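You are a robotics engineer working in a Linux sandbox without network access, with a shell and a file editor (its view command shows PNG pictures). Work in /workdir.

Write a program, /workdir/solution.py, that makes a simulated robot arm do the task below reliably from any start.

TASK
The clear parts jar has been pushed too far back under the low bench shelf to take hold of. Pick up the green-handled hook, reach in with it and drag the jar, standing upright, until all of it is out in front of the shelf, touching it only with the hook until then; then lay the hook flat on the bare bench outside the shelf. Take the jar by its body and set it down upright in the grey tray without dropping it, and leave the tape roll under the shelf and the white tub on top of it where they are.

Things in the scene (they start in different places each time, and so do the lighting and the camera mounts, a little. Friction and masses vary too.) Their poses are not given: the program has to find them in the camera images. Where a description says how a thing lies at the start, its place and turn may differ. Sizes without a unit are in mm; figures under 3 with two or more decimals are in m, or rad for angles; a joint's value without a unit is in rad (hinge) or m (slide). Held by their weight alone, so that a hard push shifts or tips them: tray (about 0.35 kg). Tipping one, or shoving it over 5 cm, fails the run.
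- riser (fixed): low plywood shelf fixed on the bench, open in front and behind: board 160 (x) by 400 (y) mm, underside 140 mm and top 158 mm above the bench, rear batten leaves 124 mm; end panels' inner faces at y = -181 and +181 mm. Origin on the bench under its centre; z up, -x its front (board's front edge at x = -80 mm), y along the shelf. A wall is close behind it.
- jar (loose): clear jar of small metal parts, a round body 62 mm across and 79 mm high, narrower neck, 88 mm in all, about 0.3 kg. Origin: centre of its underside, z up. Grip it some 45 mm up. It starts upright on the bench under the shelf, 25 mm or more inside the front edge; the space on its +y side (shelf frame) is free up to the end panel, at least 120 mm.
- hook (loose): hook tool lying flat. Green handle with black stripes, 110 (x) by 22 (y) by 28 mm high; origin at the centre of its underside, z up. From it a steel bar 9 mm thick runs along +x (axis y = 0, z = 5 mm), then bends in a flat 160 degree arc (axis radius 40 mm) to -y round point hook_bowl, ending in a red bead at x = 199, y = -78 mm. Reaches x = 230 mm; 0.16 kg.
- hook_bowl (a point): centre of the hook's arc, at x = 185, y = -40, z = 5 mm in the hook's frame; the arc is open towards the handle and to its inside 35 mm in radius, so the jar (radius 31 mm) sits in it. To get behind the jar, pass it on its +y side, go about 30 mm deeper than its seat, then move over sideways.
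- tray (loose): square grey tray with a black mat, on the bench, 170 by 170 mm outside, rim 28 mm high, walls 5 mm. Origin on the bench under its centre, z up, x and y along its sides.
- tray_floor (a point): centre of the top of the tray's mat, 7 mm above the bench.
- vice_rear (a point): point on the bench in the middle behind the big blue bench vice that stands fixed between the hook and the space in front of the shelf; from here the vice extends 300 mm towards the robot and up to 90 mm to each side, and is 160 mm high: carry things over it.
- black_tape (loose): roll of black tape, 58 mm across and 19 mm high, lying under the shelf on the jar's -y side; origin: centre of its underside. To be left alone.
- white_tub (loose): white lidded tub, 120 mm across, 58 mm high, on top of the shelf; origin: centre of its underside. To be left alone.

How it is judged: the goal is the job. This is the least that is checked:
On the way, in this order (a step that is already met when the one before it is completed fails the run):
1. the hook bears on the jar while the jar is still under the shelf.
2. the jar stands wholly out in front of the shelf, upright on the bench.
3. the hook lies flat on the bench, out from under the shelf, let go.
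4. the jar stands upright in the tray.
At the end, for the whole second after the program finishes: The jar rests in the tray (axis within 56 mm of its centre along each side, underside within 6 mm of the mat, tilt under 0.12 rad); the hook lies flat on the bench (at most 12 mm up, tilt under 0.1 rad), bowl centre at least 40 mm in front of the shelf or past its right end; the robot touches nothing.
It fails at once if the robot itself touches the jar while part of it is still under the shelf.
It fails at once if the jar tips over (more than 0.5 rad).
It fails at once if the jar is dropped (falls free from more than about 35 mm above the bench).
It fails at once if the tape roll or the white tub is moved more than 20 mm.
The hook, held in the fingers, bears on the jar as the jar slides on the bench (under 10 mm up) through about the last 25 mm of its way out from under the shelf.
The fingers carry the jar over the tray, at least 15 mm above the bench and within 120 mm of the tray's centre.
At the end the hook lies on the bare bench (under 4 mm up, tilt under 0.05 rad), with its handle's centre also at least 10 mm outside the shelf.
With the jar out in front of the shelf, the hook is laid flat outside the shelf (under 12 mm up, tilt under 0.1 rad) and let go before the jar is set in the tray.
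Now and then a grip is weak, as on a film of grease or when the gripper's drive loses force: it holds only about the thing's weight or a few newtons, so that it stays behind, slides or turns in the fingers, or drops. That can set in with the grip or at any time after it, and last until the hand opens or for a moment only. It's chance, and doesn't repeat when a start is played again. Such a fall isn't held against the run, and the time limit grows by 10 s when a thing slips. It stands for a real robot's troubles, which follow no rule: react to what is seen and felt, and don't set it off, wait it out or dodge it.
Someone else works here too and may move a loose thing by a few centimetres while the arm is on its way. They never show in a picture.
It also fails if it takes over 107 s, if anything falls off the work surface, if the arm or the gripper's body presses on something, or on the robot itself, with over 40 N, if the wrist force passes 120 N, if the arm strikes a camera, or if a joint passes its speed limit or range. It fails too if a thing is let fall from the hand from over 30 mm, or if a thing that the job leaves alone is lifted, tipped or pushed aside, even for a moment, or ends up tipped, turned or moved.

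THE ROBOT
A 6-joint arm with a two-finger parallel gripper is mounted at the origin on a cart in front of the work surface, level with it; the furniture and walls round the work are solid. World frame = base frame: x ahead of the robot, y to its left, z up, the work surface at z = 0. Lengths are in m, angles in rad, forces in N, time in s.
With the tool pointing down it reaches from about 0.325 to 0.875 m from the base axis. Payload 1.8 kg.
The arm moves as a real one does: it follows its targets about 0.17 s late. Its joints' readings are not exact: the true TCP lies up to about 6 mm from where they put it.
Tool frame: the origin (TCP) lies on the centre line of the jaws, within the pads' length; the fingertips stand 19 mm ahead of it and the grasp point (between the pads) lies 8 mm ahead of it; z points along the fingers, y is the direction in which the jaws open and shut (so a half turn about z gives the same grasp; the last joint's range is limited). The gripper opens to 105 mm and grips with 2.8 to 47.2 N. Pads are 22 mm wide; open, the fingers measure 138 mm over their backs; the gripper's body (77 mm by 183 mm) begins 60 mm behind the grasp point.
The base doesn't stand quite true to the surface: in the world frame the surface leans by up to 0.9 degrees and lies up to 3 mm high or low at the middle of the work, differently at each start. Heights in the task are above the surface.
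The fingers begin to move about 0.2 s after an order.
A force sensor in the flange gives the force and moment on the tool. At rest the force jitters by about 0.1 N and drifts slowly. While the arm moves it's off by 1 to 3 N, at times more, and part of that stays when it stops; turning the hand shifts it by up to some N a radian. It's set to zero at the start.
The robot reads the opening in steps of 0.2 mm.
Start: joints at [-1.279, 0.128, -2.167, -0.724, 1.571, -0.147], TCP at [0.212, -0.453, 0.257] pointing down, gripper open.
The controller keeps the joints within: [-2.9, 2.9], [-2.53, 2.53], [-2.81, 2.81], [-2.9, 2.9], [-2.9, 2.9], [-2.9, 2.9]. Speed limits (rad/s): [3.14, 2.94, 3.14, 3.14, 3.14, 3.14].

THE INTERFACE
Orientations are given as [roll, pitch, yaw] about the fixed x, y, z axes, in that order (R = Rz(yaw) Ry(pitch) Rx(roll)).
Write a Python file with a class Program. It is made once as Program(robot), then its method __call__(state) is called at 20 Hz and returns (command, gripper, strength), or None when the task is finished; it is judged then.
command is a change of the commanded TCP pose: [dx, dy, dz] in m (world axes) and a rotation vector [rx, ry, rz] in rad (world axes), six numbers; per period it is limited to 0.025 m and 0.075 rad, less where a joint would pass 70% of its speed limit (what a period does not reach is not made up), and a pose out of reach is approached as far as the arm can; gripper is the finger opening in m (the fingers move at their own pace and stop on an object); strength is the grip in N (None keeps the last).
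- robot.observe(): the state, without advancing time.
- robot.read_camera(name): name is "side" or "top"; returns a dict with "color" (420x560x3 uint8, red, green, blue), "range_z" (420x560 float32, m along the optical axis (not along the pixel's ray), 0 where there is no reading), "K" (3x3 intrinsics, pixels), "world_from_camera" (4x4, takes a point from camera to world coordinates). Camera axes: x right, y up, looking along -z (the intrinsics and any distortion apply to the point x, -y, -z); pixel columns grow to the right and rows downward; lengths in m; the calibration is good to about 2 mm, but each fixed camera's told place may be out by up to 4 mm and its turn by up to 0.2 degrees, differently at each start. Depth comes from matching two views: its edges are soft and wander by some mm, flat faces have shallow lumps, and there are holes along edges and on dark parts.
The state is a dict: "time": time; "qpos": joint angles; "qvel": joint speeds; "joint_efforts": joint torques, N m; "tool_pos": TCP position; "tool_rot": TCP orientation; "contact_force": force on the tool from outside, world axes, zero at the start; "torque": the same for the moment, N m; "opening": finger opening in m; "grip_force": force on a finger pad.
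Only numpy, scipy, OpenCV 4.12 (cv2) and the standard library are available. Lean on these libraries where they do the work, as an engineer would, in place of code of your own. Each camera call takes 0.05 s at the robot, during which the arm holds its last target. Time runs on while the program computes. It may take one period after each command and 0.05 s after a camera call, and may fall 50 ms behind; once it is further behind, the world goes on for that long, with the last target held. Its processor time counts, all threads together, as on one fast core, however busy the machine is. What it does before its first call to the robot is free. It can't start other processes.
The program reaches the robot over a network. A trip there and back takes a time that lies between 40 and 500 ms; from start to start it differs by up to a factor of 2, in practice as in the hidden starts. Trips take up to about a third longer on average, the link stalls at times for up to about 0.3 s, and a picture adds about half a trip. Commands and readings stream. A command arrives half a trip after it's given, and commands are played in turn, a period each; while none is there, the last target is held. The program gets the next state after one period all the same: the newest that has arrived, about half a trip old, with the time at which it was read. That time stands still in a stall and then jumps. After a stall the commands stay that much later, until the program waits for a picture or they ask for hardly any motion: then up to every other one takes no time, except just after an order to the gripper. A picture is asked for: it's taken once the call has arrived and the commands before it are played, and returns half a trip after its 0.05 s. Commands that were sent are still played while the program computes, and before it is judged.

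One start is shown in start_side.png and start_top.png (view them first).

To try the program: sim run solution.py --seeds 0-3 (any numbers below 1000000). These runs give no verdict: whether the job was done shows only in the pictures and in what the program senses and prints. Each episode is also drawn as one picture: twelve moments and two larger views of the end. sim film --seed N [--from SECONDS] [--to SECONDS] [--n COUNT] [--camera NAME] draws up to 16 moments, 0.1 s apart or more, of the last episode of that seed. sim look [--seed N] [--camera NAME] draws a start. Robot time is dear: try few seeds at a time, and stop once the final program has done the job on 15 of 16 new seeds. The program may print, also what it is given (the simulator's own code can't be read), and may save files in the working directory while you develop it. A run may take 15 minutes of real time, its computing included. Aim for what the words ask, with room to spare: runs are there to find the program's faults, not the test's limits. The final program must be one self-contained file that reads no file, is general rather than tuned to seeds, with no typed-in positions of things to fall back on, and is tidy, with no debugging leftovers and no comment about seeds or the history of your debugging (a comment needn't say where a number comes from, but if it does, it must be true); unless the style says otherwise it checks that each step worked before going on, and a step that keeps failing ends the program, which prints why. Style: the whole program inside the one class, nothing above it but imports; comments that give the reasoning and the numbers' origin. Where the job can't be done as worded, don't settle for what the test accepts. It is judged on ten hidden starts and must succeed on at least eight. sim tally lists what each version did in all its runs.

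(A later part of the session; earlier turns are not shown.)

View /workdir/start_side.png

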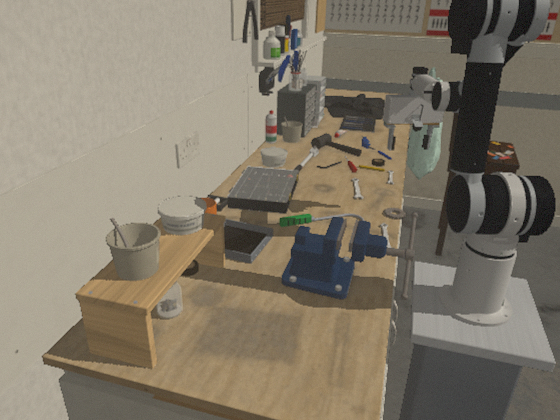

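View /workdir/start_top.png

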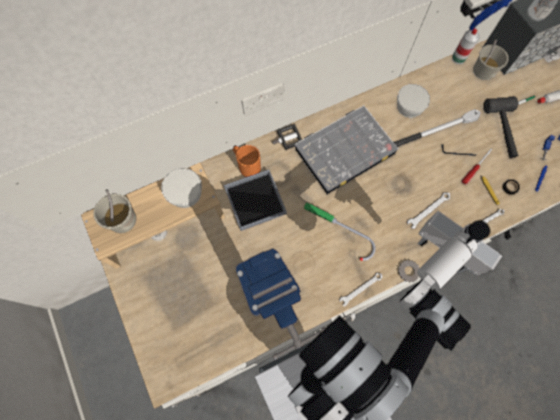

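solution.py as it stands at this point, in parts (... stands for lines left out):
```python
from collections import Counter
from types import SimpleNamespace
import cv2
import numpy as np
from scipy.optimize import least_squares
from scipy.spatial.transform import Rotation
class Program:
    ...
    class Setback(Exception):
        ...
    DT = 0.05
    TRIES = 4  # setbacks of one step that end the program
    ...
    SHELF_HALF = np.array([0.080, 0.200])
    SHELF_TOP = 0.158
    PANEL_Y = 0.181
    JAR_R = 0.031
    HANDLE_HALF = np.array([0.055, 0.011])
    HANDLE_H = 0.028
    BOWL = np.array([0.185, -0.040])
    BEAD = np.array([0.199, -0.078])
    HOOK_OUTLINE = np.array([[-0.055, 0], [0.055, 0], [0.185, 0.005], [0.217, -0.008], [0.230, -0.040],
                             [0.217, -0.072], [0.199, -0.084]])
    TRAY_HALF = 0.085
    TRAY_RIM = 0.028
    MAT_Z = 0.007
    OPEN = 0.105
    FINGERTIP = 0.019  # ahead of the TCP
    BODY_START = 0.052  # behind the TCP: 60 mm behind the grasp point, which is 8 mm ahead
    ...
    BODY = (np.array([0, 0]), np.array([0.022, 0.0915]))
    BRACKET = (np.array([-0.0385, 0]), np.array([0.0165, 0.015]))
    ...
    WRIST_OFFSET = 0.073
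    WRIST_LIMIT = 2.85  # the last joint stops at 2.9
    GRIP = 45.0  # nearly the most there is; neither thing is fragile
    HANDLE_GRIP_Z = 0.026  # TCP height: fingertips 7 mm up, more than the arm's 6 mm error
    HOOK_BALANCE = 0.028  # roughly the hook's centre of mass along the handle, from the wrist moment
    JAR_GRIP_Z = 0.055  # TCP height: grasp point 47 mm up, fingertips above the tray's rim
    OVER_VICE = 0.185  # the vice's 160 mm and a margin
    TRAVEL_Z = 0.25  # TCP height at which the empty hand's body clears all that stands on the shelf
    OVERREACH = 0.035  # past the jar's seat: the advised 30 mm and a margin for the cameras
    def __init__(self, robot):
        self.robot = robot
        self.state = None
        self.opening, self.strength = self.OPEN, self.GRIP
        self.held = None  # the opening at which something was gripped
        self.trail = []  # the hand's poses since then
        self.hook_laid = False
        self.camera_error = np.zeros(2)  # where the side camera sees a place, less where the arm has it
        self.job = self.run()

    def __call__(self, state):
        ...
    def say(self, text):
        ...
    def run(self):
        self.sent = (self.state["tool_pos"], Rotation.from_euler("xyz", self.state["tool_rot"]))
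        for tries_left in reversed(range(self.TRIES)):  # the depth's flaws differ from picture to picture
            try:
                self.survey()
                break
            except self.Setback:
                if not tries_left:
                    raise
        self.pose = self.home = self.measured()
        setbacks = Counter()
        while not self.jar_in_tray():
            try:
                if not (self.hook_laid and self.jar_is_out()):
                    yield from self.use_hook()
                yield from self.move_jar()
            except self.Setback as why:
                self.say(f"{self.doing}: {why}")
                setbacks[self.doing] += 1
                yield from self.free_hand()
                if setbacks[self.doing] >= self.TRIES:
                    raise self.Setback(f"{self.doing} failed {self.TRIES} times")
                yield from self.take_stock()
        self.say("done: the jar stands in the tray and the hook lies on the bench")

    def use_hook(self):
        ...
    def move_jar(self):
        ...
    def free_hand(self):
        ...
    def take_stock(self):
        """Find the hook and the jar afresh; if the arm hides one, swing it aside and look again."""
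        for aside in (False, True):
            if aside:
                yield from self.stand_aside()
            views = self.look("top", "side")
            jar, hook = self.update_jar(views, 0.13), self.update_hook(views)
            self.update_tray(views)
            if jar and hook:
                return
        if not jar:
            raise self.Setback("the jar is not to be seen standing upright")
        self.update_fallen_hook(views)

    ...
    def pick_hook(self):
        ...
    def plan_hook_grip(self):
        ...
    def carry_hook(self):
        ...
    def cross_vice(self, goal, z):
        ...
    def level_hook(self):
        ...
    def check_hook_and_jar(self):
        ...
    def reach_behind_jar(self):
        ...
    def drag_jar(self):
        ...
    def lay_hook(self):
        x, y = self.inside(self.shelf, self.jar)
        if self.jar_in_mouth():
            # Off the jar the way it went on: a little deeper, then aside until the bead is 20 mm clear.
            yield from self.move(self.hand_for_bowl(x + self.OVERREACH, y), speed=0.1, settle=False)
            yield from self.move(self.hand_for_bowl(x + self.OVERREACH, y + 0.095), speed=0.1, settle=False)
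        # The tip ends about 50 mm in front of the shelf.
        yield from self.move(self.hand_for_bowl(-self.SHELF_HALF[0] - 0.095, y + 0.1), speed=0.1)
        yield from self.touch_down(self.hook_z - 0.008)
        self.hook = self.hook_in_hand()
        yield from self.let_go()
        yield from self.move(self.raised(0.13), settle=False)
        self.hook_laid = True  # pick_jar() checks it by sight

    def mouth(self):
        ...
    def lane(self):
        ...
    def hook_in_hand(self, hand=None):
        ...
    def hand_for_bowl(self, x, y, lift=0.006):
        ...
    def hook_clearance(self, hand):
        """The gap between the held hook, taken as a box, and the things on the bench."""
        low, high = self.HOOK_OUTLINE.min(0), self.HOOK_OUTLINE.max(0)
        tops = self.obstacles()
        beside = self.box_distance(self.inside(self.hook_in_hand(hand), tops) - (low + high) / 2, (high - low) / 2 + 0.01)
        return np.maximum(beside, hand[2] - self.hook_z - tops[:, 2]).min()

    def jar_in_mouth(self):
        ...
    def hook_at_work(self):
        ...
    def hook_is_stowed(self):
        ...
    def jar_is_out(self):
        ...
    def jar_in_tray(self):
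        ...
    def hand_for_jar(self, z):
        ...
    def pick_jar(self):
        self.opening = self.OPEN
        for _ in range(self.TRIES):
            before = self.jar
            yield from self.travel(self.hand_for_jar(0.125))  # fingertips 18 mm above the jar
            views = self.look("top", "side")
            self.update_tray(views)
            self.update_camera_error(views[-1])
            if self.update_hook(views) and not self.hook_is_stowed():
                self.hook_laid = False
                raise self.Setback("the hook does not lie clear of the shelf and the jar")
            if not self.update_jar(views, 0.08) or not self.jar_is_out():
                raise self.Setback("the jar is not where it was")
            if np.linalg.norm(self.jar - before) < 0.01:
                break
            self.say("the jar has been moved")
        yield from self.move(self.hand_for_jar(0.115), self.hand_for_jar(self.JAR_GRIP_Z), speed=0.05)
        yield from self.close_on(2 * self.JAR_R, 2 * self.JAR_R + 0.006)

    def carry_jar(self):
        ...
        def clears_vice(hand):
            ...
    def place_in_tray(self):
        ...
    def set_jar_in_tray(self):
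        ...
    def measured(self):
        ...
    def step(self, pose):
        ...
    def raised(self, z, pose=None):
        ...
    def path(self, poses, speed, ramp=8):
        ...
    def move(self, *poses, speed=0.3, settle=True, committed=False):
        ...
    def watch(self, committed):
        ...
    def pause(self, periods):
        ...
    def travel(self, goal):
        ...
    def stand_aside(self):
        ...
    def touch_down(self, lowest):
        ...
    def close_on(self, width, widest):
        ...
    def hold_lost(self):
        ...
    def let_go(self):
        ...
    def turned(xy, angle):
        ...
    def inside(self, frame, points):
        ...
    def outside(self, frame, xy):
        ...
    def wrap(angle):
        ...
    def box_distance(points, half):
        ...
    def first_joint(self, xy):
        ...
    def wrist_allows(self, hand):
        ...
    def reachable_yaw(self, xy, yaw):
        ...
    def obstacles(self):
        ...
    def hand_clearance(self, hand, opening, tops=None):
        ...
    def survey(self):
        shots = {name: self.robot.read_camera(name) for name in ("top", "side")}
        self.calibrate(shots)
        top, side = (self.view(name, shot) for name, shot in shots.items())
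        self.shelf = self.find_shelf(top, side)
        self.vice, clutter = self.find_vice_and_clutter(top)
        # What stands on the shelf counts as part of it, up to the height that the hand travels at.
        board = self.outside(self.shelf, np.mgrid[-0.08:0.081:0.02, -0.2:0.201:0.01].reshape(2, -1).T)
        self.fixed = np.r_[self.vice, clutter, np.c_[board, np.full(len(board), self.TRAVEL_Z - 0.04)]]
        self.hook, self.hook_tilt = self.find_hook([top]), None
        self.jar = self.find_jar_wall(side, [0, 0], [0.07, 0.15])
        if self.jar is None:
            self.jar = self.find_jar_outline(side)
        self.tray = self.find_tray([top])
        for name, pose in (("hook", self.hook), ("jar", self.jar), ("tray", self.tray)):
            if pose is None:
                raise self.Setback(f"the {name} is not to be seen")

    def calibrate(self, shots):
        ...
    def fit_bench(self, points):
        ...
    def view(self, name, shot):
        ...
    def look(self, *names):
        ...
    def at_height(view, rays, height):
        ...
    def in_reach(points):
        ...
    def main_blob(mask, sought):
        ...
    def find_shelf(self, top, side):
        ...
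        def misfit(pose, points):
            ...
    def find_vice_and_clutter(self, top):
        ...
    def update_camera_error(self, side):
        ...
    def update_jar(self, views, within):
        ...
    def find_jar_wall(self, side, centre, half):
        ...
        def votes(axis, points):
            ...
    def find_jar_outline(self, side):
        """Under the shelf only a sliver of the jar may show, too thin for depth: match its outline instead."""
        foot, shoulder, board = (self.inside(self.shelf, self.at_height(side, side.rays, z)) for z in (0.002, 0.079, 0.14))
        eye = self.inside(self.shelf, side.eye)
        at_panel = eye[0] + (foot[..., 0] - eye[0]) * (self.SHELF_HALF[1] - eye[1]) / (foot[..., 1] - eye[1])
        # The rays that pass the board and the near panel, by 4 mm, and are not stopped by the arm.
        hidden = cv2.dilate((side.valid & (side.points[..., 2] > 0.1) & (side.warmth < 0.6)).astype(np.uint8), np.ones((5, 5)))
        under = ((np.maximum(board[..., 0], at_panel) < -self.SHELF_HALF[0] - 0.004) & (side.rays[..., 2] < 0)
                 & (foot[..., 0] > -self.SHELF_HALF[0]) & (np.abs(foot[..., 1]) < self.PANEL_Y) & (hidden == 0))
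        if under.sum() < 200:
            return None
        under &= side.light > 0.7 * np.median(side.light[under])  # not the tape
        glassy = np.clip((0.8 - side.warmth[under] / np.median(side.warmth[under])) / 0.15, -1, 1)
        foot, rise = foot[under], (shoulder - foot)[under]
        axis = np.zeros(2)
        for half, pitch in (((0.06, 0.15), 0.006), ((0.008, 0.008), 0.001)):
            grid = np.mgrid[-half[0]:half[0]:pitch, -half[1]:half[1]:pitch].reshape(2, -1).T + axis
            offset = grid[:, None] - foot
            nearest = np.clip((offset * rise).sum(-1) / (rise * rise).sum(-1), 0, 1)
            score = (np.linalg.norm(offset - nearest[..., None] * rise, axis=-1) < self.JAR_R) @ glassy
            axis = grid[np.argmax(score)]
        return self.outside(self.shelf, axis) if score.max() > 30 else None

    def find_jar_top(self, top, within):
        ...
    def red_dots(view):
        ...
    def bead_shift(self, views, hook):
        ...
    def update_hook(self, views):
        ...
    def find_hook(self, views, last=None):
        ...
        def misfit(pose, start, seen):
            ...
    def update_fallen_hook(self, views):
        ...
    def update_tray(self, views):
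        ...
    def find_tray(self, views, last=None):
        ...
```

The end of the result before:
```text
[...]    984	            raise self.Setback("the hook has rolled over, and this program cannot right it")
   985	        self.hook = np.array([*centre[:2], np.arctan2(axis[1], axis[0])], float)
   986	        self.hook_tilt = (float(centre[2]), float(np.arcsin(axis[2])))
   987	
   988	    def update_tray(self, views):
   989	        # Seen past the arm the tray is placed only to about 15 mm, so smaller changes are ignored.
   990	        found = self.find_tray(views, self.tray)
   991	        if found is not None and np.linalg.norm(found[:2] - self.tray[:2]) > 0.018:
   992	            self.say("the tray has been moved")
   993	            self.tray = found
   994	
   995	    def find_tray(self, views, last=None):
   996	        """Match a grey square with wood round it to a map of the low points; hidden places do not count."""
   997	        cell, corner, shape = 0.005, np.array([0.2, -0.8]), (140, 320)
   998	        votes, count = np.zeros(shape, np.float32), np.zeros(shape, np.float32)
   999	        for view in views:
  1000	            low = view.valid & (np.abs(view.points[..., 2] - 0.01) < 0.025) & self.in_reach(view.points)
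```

```bash
cd /workdir && cat -n solution.py | sed -n 722,793p; cat -n solution.py | sed -n '995,$p'; awk 'length>120{print FILENAME":"NR": "length}' solution.py; cat ed.py
```

```text
   722	        _, blobs, stats, _ = cv2.connectedComponentsWithStats(greenish)
   723	        return SimpleNamespace(
   724	            eye=eye, rays=rays, valid=valid, points=points,
   725	            green=(blobs > 0) & (stats[blobs, cv2.CC_STAT_AREA] >= 6),
   726	            redness=(red - green) / (red + green + 20) * (red - green > 15),
   727	            blue=warmth < np.median(warmth[bench]) - 0.25,  # grey is about 0.17 below wood
   728	            warmth=warmth / np.median(warmth[bench]),  # 1 on the bench's wood, near 0 on grey
   729	            light=green / np.median(green[bench]))  # 1 on the lit bench, about 0.45 in shadow
   730	
   731	    def look(self, *names):
   732	        views = [self.view(name, self.robot.read_camera(name)) for name in names]
   733	        self.state = self.robot.observe()
   734	        return views
   735	
   736	    @staticmethod
   737	    def at_height(view, rays, height):
   738	        """Where rays cross a level; for small things this beats the depth's soft edges."""
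   739	        return view.eye[:2] + rays[..., :2] * ((height - view.eye[2]) / rays[..., 2:])
   740	
   741	    @staticmethod
   742	    def in_reach(points):
   743	        return (points[..., 0] > 0.2) & (np.hypot(points[..., 0], points[..., 1]) < 0.95)
   744	
   745	    @staticmethod
   746	    def main_blob(mask, sought):
   747	        """That blob of the mask, small gaps bridged, which holds most of the sought pixels."""
   748	        closed = cv2.morphologyEx(mask.astype(np.uint8), cv2.MORPH_CLOSE, np.ones((7, 7)))
   749	        labels = cv2.connectedComponents(closed)[1]
   750	        return mask & (labels == np.bincount(labels[sought], minlength=1).argmax())
   751	
   752	    # ------------------------------------------------------------------ finding things
   753	
   754	    def find_shelf(self, top, side):
   755	        """Roughly from the board's outline seen from above, then exactly from its faces seen from the side."""
   756	        height = top.points[..., 2] - self.SHELF_TOP
   757	        wall = np.median(top.points[top.valid & (height > 0.1) & (top.points[..., 0] > 0.5)][:, 0])
   758	        near = top.valid & self.in_reach(top.points) & (top.points[..., 0] < wall - 0.025)
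   759	        board = cv2.morphologyEx((near & (np.abs(height) < 0.009)).astype(np.uint8), cv2.MORPH_OPEN, np.ones((3, 3))) > 0
   760	        # What stands on the board may cut it in two in the picture.
   761	        board &= self.main_blob(board | (near & (height > 0) & (height < 0.07)), board)
   762	        if board.sum() < 500:
   763	            raise self.Setback("the shelf is not to be seen")
   764	        centre, (width, length), angle = cv2.minAreaRect(np.ascontiguousarray(top.points[board][:, :2]))
   765	        pose = np.array([*centre, self.wrap(2 * np.radians(angle if width < length else angle - 90)) / 2])
   766	
   767	        def misfit(pose, points):
   768	            folded = np.c_[np.abs(self.inside(pose, points)), points[:, 2]]
   769	            return np.minimum(self.box_distance(folded - [0, 0, 0.149], [0.08, 0.2, 0.009]),  # the board
   770	                              self.box_distance(folded - [0, 0.19, 0.07], [0.08, 0.009, 0.08]))  # an end panel
   771	
   772	        points = side.points[side.valid & (side.points[..., 2] > 0.02) & (side.points[..., 2] < 0.166)]
   773	        points = points[self.box_distance(self.inside(pose, points), self.SHELF_HALF) < 0.06]
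   774	        for band in (0.035, 0.012):
   775	            close = points[misfit(pose, points) < band]
   776	            pose = least_squares(misfit, pose, args=(close,), loss="cauchy", f_scale=band / 4).x
   777	        if np.median(np.abs(misfit(pose, top.points[board]))) > 0.004 or misfit(pose, top.points[board]).max() > 0.025:
   778	            raise self.Setback("the cameras disagree about the shelf")
   779	        return pose
   780	
   781	    def find_vice_and_clutter(self, top):
   782	        """Points on the vice, and on whatever else stands on the bench higher than the hook."""
   783	        z = top.points[..., 2]
   784	        beside = top.valid & self.in_reach(top.points) & (z > 0) & (z < 0.18)
   785	        beside &= self.box_distance(self.inside(self.shelf, top.points), self.SHELF_HALF) > 0.02
   786	        smooth = cv2.morphologyEx(z, cv2.MORPH_GRADIENT, np.ones((3, 3))) < 0.025  # no strays along edges
   787	        tall, blue = beside & smooth & (z > 0.04), beside & top.blue
   788	        # Glare can wash out much of its blue and its jaws are steel, so height fills in the rest.
   789	        vice = self.main_blob(tall | blue, blue)
   790	        if (vice & blue).sum() < 100:
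   791	            raise self.Setback("the vice is not to be seen")
   792	        return top.points[vice], top.points[tall & ~vice][::3]
   793	
   995	    def find_tray(self, views, last=None):
   996	        """Match a grey square with wood round it to a map of the low points; hidden places do not count."""
   997	        cell, corner, shape = 0.005, np.array([0.2, -0.8]), (140, 320)
   998	        votes, count = np.zeros(shape, np.float32), np.zeros(shape, np.float32)
   999	        for view in views:
  1000	            low = view.valid & (np.abs(view.points[..., 2] - 0.01) < 0.025) & self.in_reach(view.points)
  1001	            index = np.round((view.points[low][:, :2] - corner) / cell).astype(int)
  1002	            # Grey or black, however the light tints it; wood in shadow keeps more colour than that.
  1003	            grey = ((view.warmth * np.minimum(view.light, 0.65) < 0.33) & ~view.blue)[low]
  1004	            keep = ((index >= 0) & (index < shape)).all(1)
  1005	            np.add.at(votes, tuple(index[keep].T), np.where(grey[keep], 1, -1))
  1006	            np.add.at(count, tuple(index[keep].T), 1)
  1007	        votes /= np.maximum(count, 1)
  1008	        places = np.moveaxis(np.indices(shape), 0, -1) * cell + corner
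  1009	        # Where the pictures leave a choice, stay near the last place.
  1010	        cost = 0 if last is None else 0.3 * np.linalg.norm(places - last[:2], axis=-1)
  1011	        stencil = np.moveaxis(np.mgrid[-30:31, -30:31], 0, -1) * cell
  1012	        best_score, best = (0.5 if last is None else 0.1), None  # a tray in full view scores about 1
  1013	        for yaw in np.arange(-np.pi / 4, np.pi / 4, np.pi / 36):
  1014	            edge = self.box_distance(self.turned(stencil, -yaw), self.TRAY_HALF)
  1015	            kernel = np.clip(-edge / cell, -1, 1) * (edge < 0.02) * (cell / (2 * self.TRAY_HALF)) ** 2
  1016	            score = cv2.filter2D(votes, -1, kernel.astype(np.float32), borderType=cv2.BORDER_CONSTANT) - cost
  1017	            peak = np.unravel_index(np.argmax(score), shape)
  1018	            if score[peak] > best_score:
  1019	                best_score, best = score[peak], np.array([*places[peak], yaw])
  1020	        return best
solution.py:365: 122
solution.py:759: 121
solution.py:854: 123
solution.py:858: 127
s=open('solution.py').read()
def rep(a,b):
    global s
    assert s.count(a)==1,(s.count(a),a)
    s=s.replace(a,b)
def between(a,b,new):
    global s
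    i=s.index(a);j=s.index(b,i);s=s[:i]+new+s[j:]
def save(): open('solution.py','w').write(s)
```

```bash
cd /workdir && cp solution.py solution_before_final.bak && cat > e_final.py <<'EOF'
from ed import *
rep('''        self.hook_laid = False
        self.camera_error''','''        self.hook_laid = False  # whether it has been seen lying flat, clear of the shelf and the jar
        self.doing = None  # the step under way
        self.pose = self.home = None  # the hand's target, and its pose at the start
        self.shelf = self.hook = self.jar = self.tray = None  # as last seen or felt; the jar has no yaw
        self.hook_tilt = None  # the handle's (height, pitch) if the hook has fallen and does not lie flat
        self.grip_xy = self.grip_yaw = None  # the hand's place and turn in the hook's frame
        self.hook_z = None  # the hand's height when the held hook rests on the bench
        self.camera_error''')
rep('''        self.say("done: the jar''','''        if not (self.update_hook(self.look("top", "side")) and self.hook_is_stowed()):
            raise self.Setback("the jar stands in the tray, but the hook is not seen lying flat, clear of the shelf")
        self.say("done: the jar''')
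rep('''            self.update_tray(views)
            if jar and hook:''','''            self.update_tray(views)
            self.hook_laid = hook and self.hook_is_stowed()
            if jar and hook:''')
rep('''        yield from self.move(self.raised(0.13), settle=False)
        self.hook_laid = True  # pick_jar() checks it by sight
''','''        yield from self.move(self.raised(0.13), settle=False)  # pick_jar() checks by sight how it lies
''')
rep('''            if self.update_hook(views) and not self.hook_is_stowed():
                self.hook_laid = False
                raise self.Setback("the hook does not lie clear of the shelf and the jar")
''','''            self.hook_laid = self.hook_laid or (self.update_hook(views) and self.hook_is_stowed())
            if not self.hook_laid:
                raise self.Setback("the hook is not seen lying flat, clear of the shelf and the jar")
''')
rep("up to the height that the hand travels at.","up to 40 mm below the height of travel.")
rep("# a tray in full view scores about 1\n","# a tray in full view scores over 1\n")
rep('''        beside = self.box_distance(self.inside(self.hook_in_hand(hand), tops) - (low + high) / 2, (high - low) / 2 + 0.01)
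''','''        local = self.inside(self.hook_in_hand(hand), tops)
        beside = self.box_distance(local - (low + high) / 2, (high - low) / 2 + 0.01)
''')
rep('''        board = cv2.morphologyEx((near & (np.abs(height) < 0.009)).astype(np.uint8), cv2.MORPH_OPEN, np.ones((3, 3))) > 0
''','''        level = (near & (np.abs(height) < 0.009)).astype(np.uint8)
        board = cv2.morphologyEx(level, cv2.MORPH_OPEN, np.ones((3, 3))) > 0
''')
rep('''        foot, shoulder, board = (self.inside(self.shelf, self.at_height(side, side.rays, z)) for z in (0.002, 0.079, 0.14))
''','''        foot, shoulder, board = (self.inside(self.shelf, self.at_height(side, side.rays, z))
                                 for z in (0.002, 0.079, 0.14))
''')
rep('''        hidden = cv2.dilate((side.valid & (side.points[..., 2] > 0.1) & (side.warmth < 0.6)).astype(np.uint8), np.ones((5, 5)))
''','''        arm = side.valid & (side.points[..., 2] > 0.1) & (side.warmth < 0.6)
        hidden = cv2.dilate(arm.astype(np.uint8), np.ones((5, 5)))
''')
save()
EOF
python3 e_final.py && python3 -m py_compile solution.py && awk 'length>120' solution.py; time sim run solution.py --seeds 200-203
```

```text
seed 200: ran (61.53 s, 0.61 s of it while the program computed)
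  peaks (forces smoothed over 0.04 s; joint_speed as a share of its limit): {'wrist_N': 21.94, 'joint_speed': 0.44}
  printed:
    [ 60.1 s] done: the jar stands in the tray and the hook lies on the bench
seed 201: ran (58.24 s, 0.65 s of it while the program computed)
  peaks (forces smoothed over 0.04 s; joint_speed as a share of its limit): {'wrist_N': 23.92, 'joint_speed': 0.43}
  printed:
    [ 56.9 s] done: the jar stands in the tray and the hook lies on the bench
seed 202: ran (59.46 s, 0.59 s of it while the program computed)
  peaks (forces smoothed over 0.04 s; joint_speed as a share of its limit): {'wrist_N': 25.68, 'joint_speed': 0.4}
  printed:
    [ 58.1 s] done: the jar stands in the tray and the hook lies on the bench
seed 203: ran (57.45 s, 0.5 s of it while the program computed)
  peaks (forces smoothed over 0.04 s; joint_speed as a share of its limit): {'wrist_N': 20.85, 'joint_speed': 0.37}; upsets: ['hook was moved 23 mm at 1.8 s']
  printed:
    [ 56.1 s] done: the jar stands in the tray and the hook lies on the bench
seed 200 drawn, picture: /workdir/pics/film_82_200.png
seed 201 drawn, picture: /workdir/pics/film_82_201.png
seed 202 drawn, picture: /workdir/pics/film_82_202.png
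seed 203 drawn, picture: /workdir/pics/film_82_203.png
4 run

real	1m27.616s
user	0m0.038s
sys	0m0.005s
```

View /workdir/pics/film_82_200.png

View /workdir/pics/film_82_203.png

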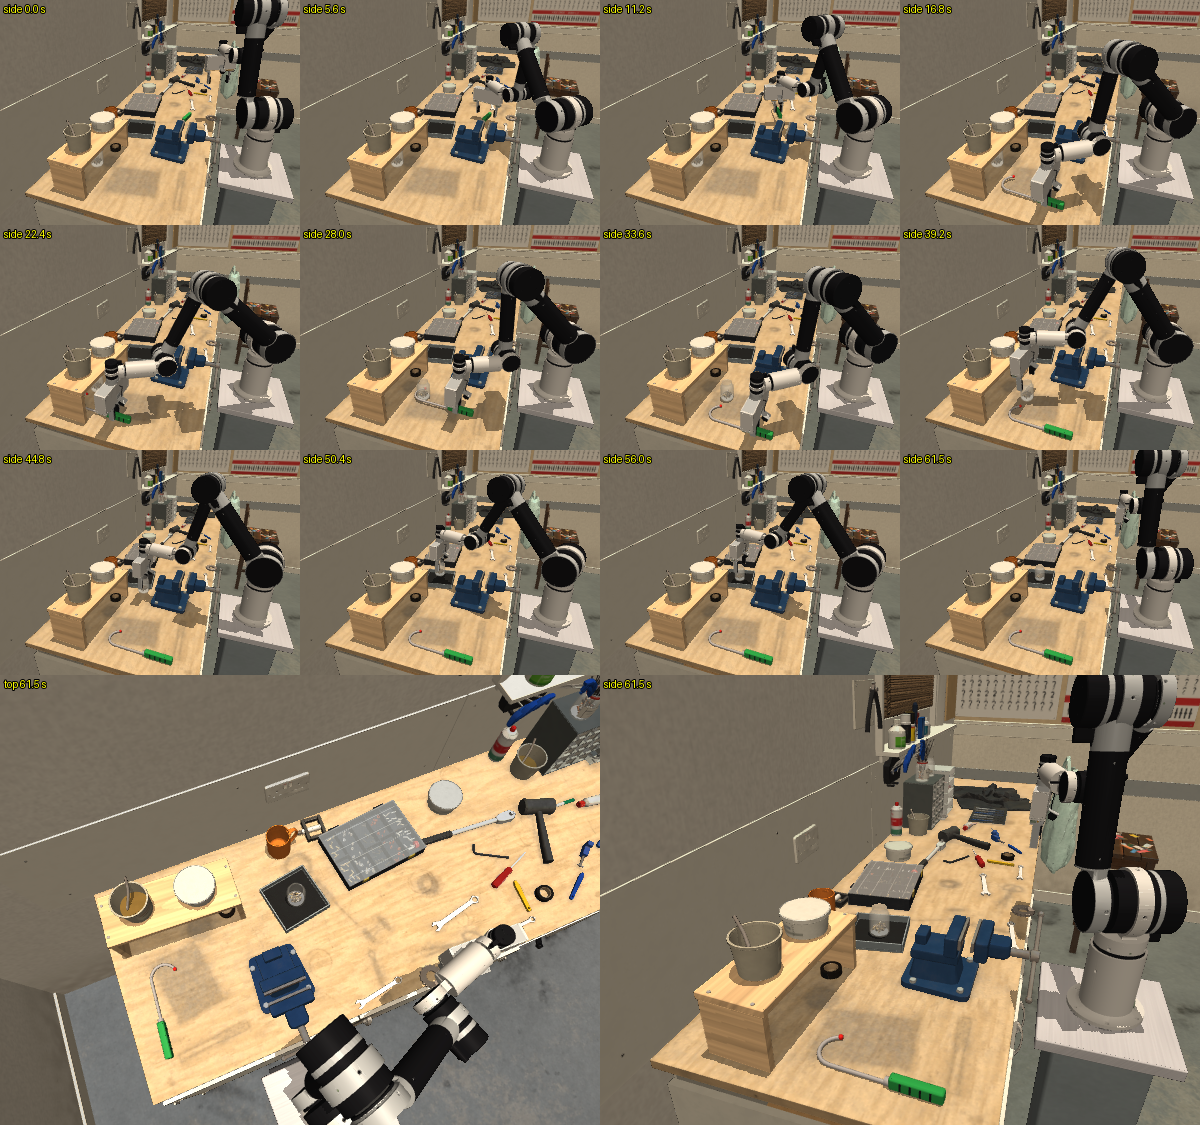

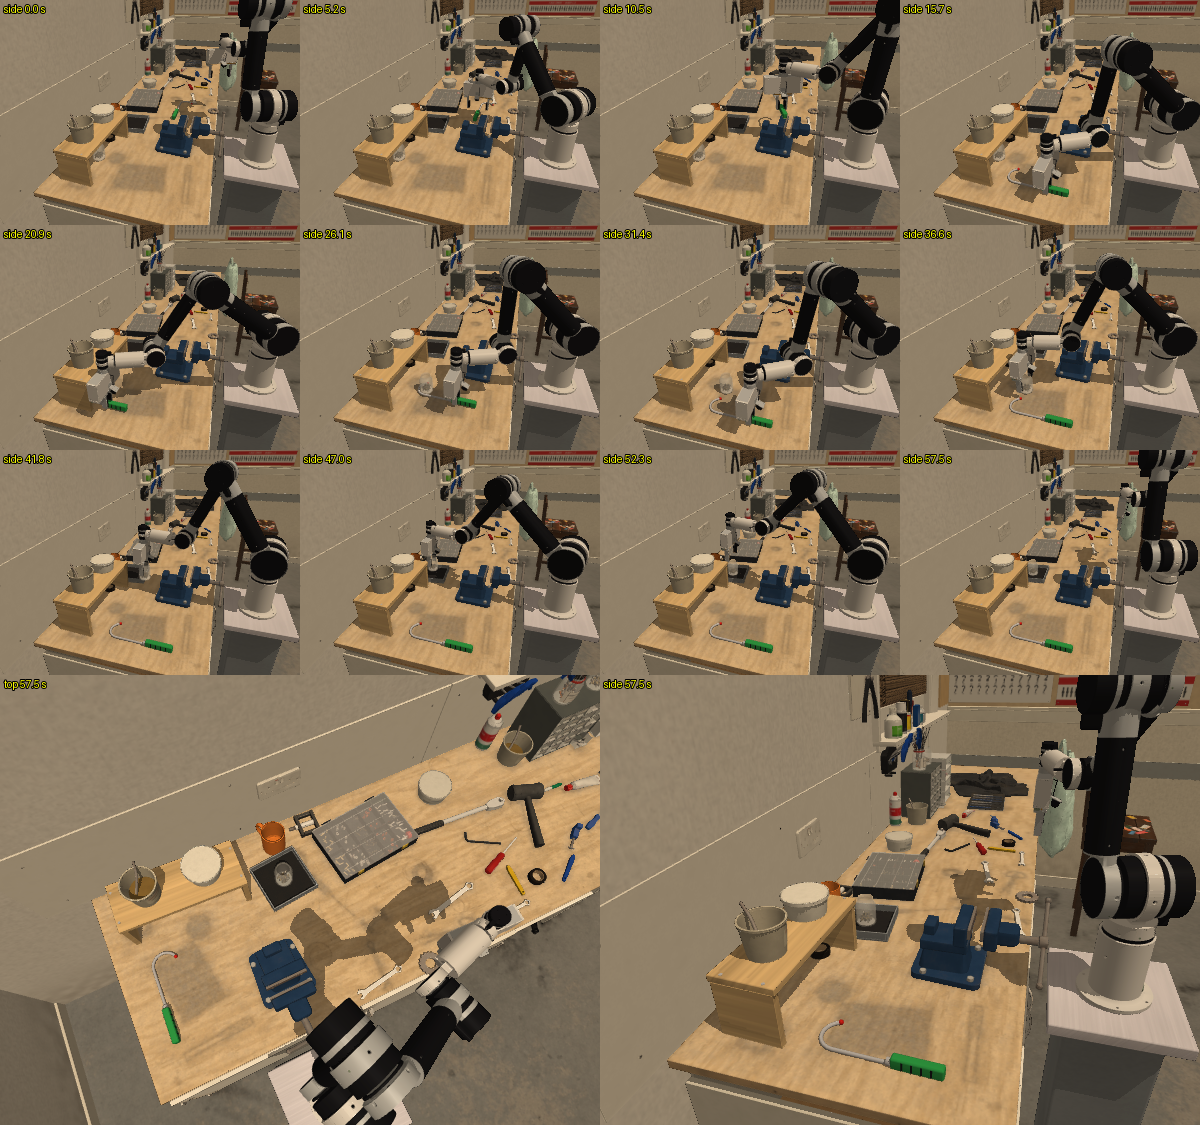

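```bash
cd /workdir && sim run solution.py --seeds 204-209 | grep -v drawn
```

```text
seed 204: ran (59.43 s, 0.67 s of it while the program computed)
  peaks (forces smoothed over 0.04 s; joint_speed as a share of its limit): {'wrist_N': 21.62, 'joint_speed': 0.39}
  printed:
    [ 58.1 s] done: the jar stands in the tray and the hook lies on the bench
seed 205: ran (57.48 s, 0.69 s of it while the program computed)
  peaks (forces smoothed over 0.04 s; joint_speed as a share of its limit): {'wrist_N': 20.65, 'joint_speed': 0.36}; upsets: ['hook was moved 21 mm at 2.1 s']
  printed:
    [ 56.1 s] done: the jar stands in the tray and the hook lies on the bench
seed 206: ran (60.68 s, 0.58 s of it while the program computed)
  peaks (forces smoothed over 0.04 s; joint_speed as a share of its limit): {'wrist_N': 34.63, 'joint_speed': 0.43}; upsets: ['hook was moved 22 mm at 2.2 s']
  printed:
    [ 59.3 s] done: the jar stands in the tray and the hook lies on the bench
seed 207: ran (62.44 s, 0.57 s of it while the program computed)
  peaks (forces smoothed over 0.04 s; joint_speed as a share of its limit): {'wrist_N': 27.24, 'joint_speed': 0.42}; upsets: ['hook was moved 16 mm at 1.7 s']
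  printed:
    [ 61.1 s] done: the jar stands in the tray and the hook lies on the bench
seed 208: ran (69.4 s, 0.83 s of it while the program computed)
  peaks (forces smoothed over 0.04 s; joint_speed as a share of its limit): {'wrist_N': 24.95, 'joint_speed': 0.43}
  printed:
    [  7.5 s] carrying the hook: the grip has gone weak
    [ 68.0 s] done: the jar stands in the tray and the hook lies on the bench
seed 209: ran (59.07 s, 0.59 s of it while the program computed)
  peaks (forces smoothed over 0.04 s; joint_speed as a share of its limit): {'wrist_N': 21.55, 'joint_speed': 0.44}
  printed:
    [ 57.7 s] done: the jar stands in the tray and the hook lies on the bench
6 run
```

```bash
cd /workdir && sim run solution.py --seeds 210-215; ls pics | grep -E '_2(0|1)[0-9]\.png'
```

```text
seed 210: ran (61.13 s, 0.61 s of it while the program computed)
  peaks (forces smoothed over 0.04 s; joint_speed as a share of its limit): {'wrist_N': 24.99, 'joint_speed': 0.44}; upsets: ['hook was moved 23 mm at 2.3 s']
  printed:
    [ 59.7 s] done: the jar stands in the tray and the hook lies on the bench
seed 211: ran (56.03 s, 0.71 s of it while the program computed)
  peaks (forces smoothed over 0.04 s; joint_speed as a share of its limit): {'wrist_N': 18.32, 'joint_speed': 0.49}; upsets: ['hook was moved 22 mm at 1.5 s']
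  printed:
    [ 54.7 s] done: the jar stands in the tray and the hook lies on the bench
seed 212: ran (59.88 s, 0.57 s of it while the program computed)
  peaks (forces smoothed over 0.04 s; joint_speed as a share of its limit): {'wrist_N': 22.16, 'joint_speed': 0.41}
  printed:
    [ 58.5 s] done: the jar stands in the tray and the hook lies on the bench
seed 213: ran (61.2 s, 0.61 s of it while the program computed)
  peaks (forces smoothed over 0.04 s; joint_speed as a share of its limit): {'wrist_N': 20.36, 'joint_speed': 0.43}
  printed:
    [ 59.8 s] done: the jar stands in the tray and the hook lies on the bench
seed 214: ran (57.31 s, 0.7 s of it while the program computed)
  peaks (forces smoothed over 0.04 s; joint_speed as a share of its limit): {'wrist_N': 23.96, 'joint_speed': 0.36}; upsets: ['hook was moved 24 mm at 1.7 s']
  printed:
    [ 55.9 s] done: the jar stands in the tray and the hook lies on the bench
seed 215: ran (59.59 s, 0.66 s of it while the program computed)
  peaks (forces smoothed over 0.04 s; joint_speed as a share of its limit): {'wrist_N': 35.22, 'joint_speed': 0.36}; upsets: ['hook was moved 25 mm at 2.0 s']
  printed:
    [ 58.2 s] done: the jar stands in the tray and the hook lies on the bench
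seed 210 drawn, picture: /workdir/pics/film_94_210.png
seed 211 drawn, picture: /workdir/pics/film_94_211.png
seed 212 drawn, picture: /workdir/pics/film_94_212.png
seed 213 drawn, picture: /workdir/pics/film_94_213.png
seed 214 drawn, picture: /workdir/pics/film_94_214.png
seed 215 drawn, picture: /workdir/pics/film_94_215.png
6 run
film_82_200.png
film_82_201.png
film_82_202.png
film_82_203.png
film_88_204.png
film_88_205.png
film_88_206.png
film_88_207.png
film_88_208.png
film_88_209.png
film_94_210.png
film_94_211.png
film_94_212.png
film_94_213.png
film_94_214.png
film_94_215.png
```

```bash
cd /workdir && python3 - <<'EOF'
import cv2,glob,numpy as np
fs=sorted(glob.glob('pics/film_*_2[01][0-9].png'),key=lambda f:f[-7:])
for k in range(2):
    tiles=[]
    for f in fs[8*k:8*k+8]:
        im=cv2.imread(f)
        a=im[675+110:1125,40:420]; b=im[675+150:1125,640:1060]
        b=cv2.resize(b,(int(b.shape[1]*a.shape[0]/b.shape[0]),a.shape[0]))
        t=np.hstack([a,b]); cv2.putText(t,f[-7:-4],(5,22),0,0.8,(0,255,255),2); tiles.append(t)
    cv2.imwrite(f'pics/ends{k}.png',np.vstack([np.hstack(tiles[i:i+2]) for i in range(0,8,2)]))
EOF
sim tally | tail -30
```

View /workdir/pics/ends0.png

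View /workdir/pics/ends1.png

```text
version 1, cap.py: 1 runs, on seeds 0; peak wrist force 0 N, highest fall 0 mm, largest shift of a thing to be left alone 0 mm
version 2, cap.py: 7 runs, on seeds 1-7; peak wrist force 0 N, highest fall 0 mm, largest shift of a thing to be left alone 0 mm
version 3, dev.py: 2 runs, on seeds 0-1; peak wrist force 25 N, highest fall 0 mm, largest shift of a thing to be left alone 0 mm
version 4, dev.py: 4 runs, on seeds 1,3,5-6; peak wrist force 28 N, highest fall 1 mm, largest shift of a thing to be left alone 0 mm
version 5, dev.py: 4 runs, on seeds 8-11; peak wrist force 62 N, highest fall 93 mm, largest shift of a thing to be left alone 14 mm
version 6, dev.py: 8 runs, on seeds 12-19; peak wrist force 27 N, highest fall 0 mm, largest shift of a thing to be left alone 0 mm
version 7, cap.py: 32 runs, on seeds 100-131; peak wrist force 0 N, highest fall 0 mm, largest shift of a thing to be left alone 0 mm
version 8, dev.py: 8 runs, on seeds 14-18,111,120,128; peak wrist force 30 N, highest fall 0 mm, largest shift of a thing to be left alone 0 mm
version 9, dev.py: 6 runs, on seeds 20-25; peak wrist force 27 N, highest fall 107 mm, largest shift of a thing to be left alone 0 mm
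version 10, dev.py: 4 runs, on seeds 3,26,111,128; peak wrist force 30 N, highest fall 125 mm, largest shift of a thing to be left alone 0 mm
version 11, dev.py: 2 runs, on seeds 3,128; peak wrist force 26 N, highest fall 42 mm, largest shift of a thing to be left alone 0 mm
version 12, solution.py as it stands: 16 runs, on seeds 200-215; peak wrist force 35 N, highest fall 0 mm, largest shift of a thing to be left alone 0 mm
```

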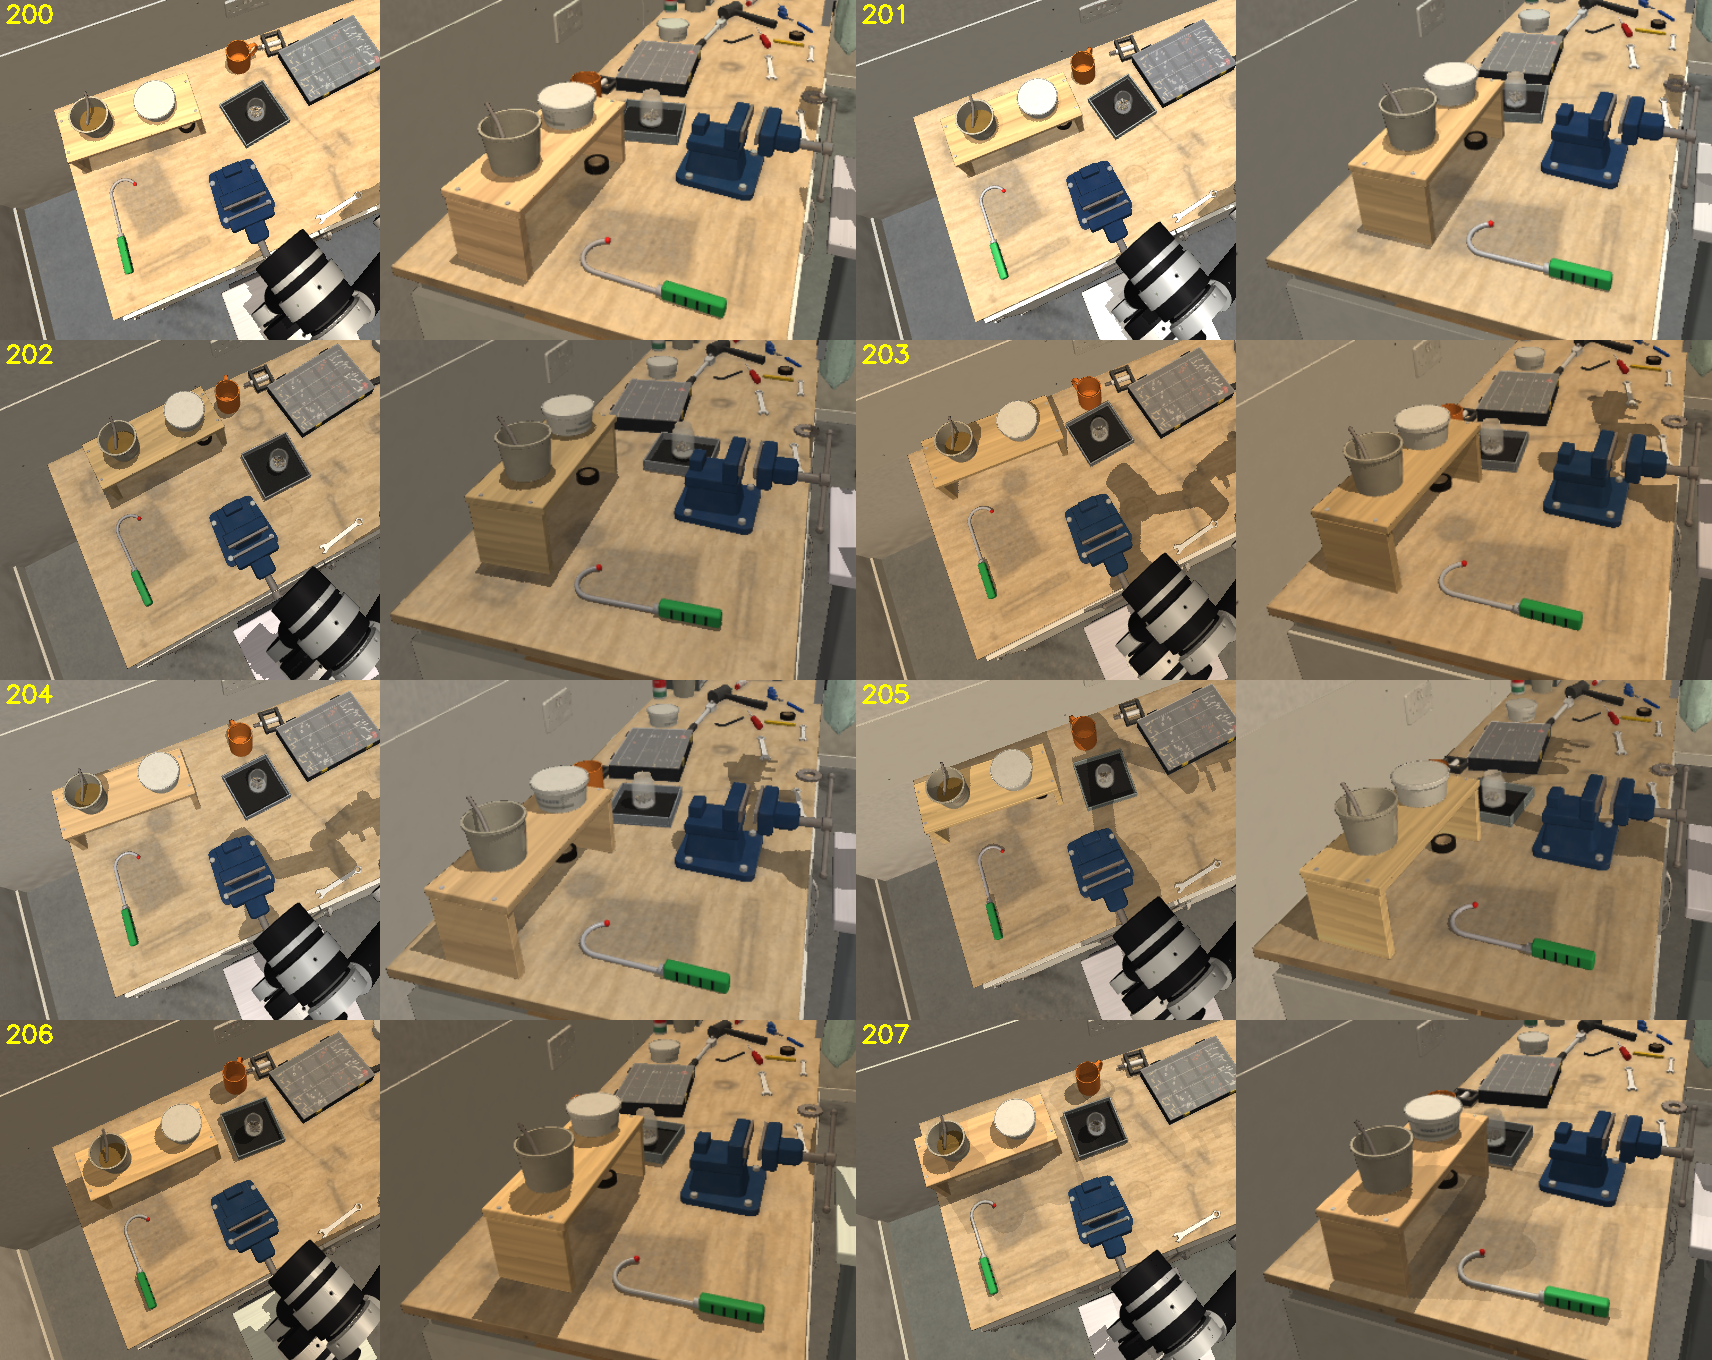

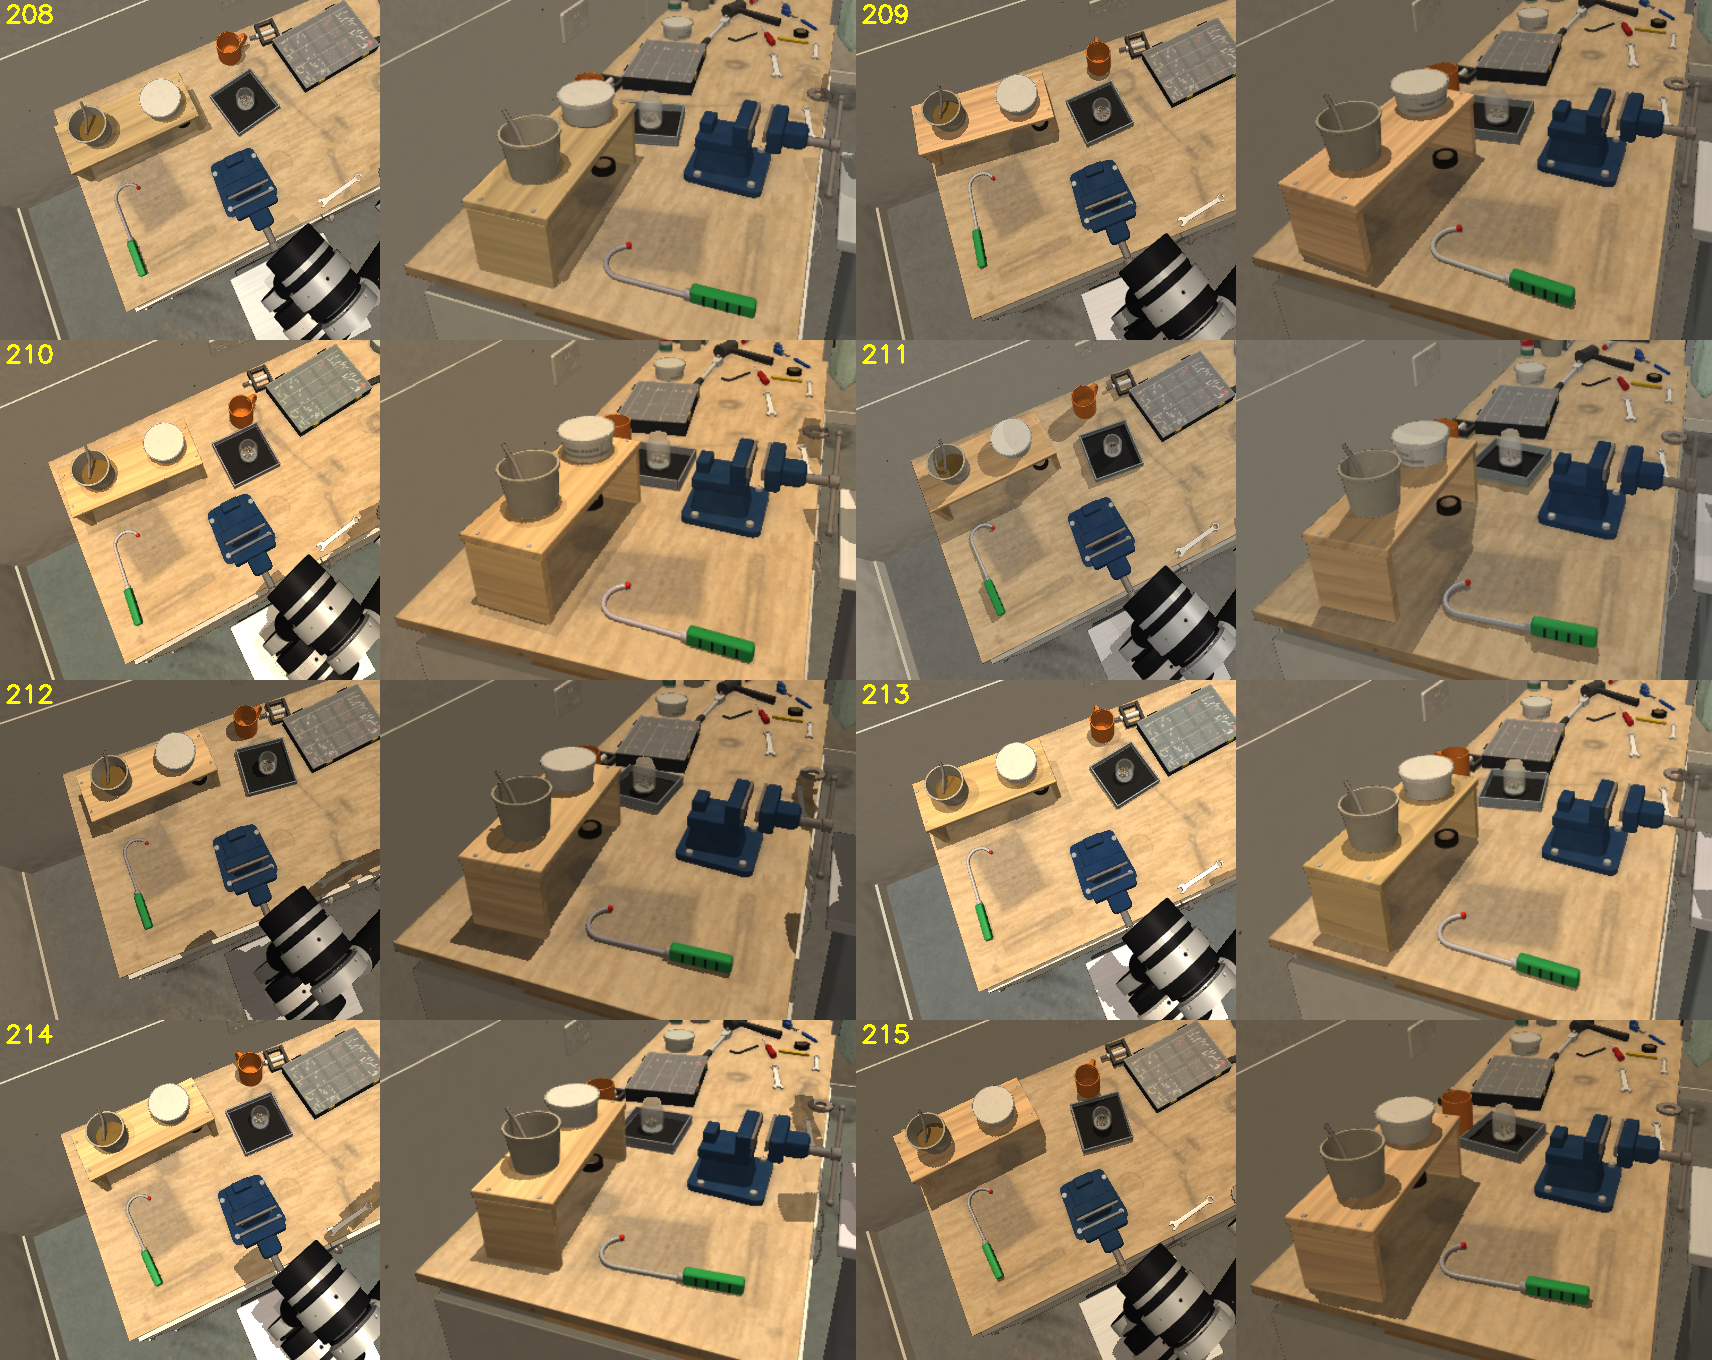

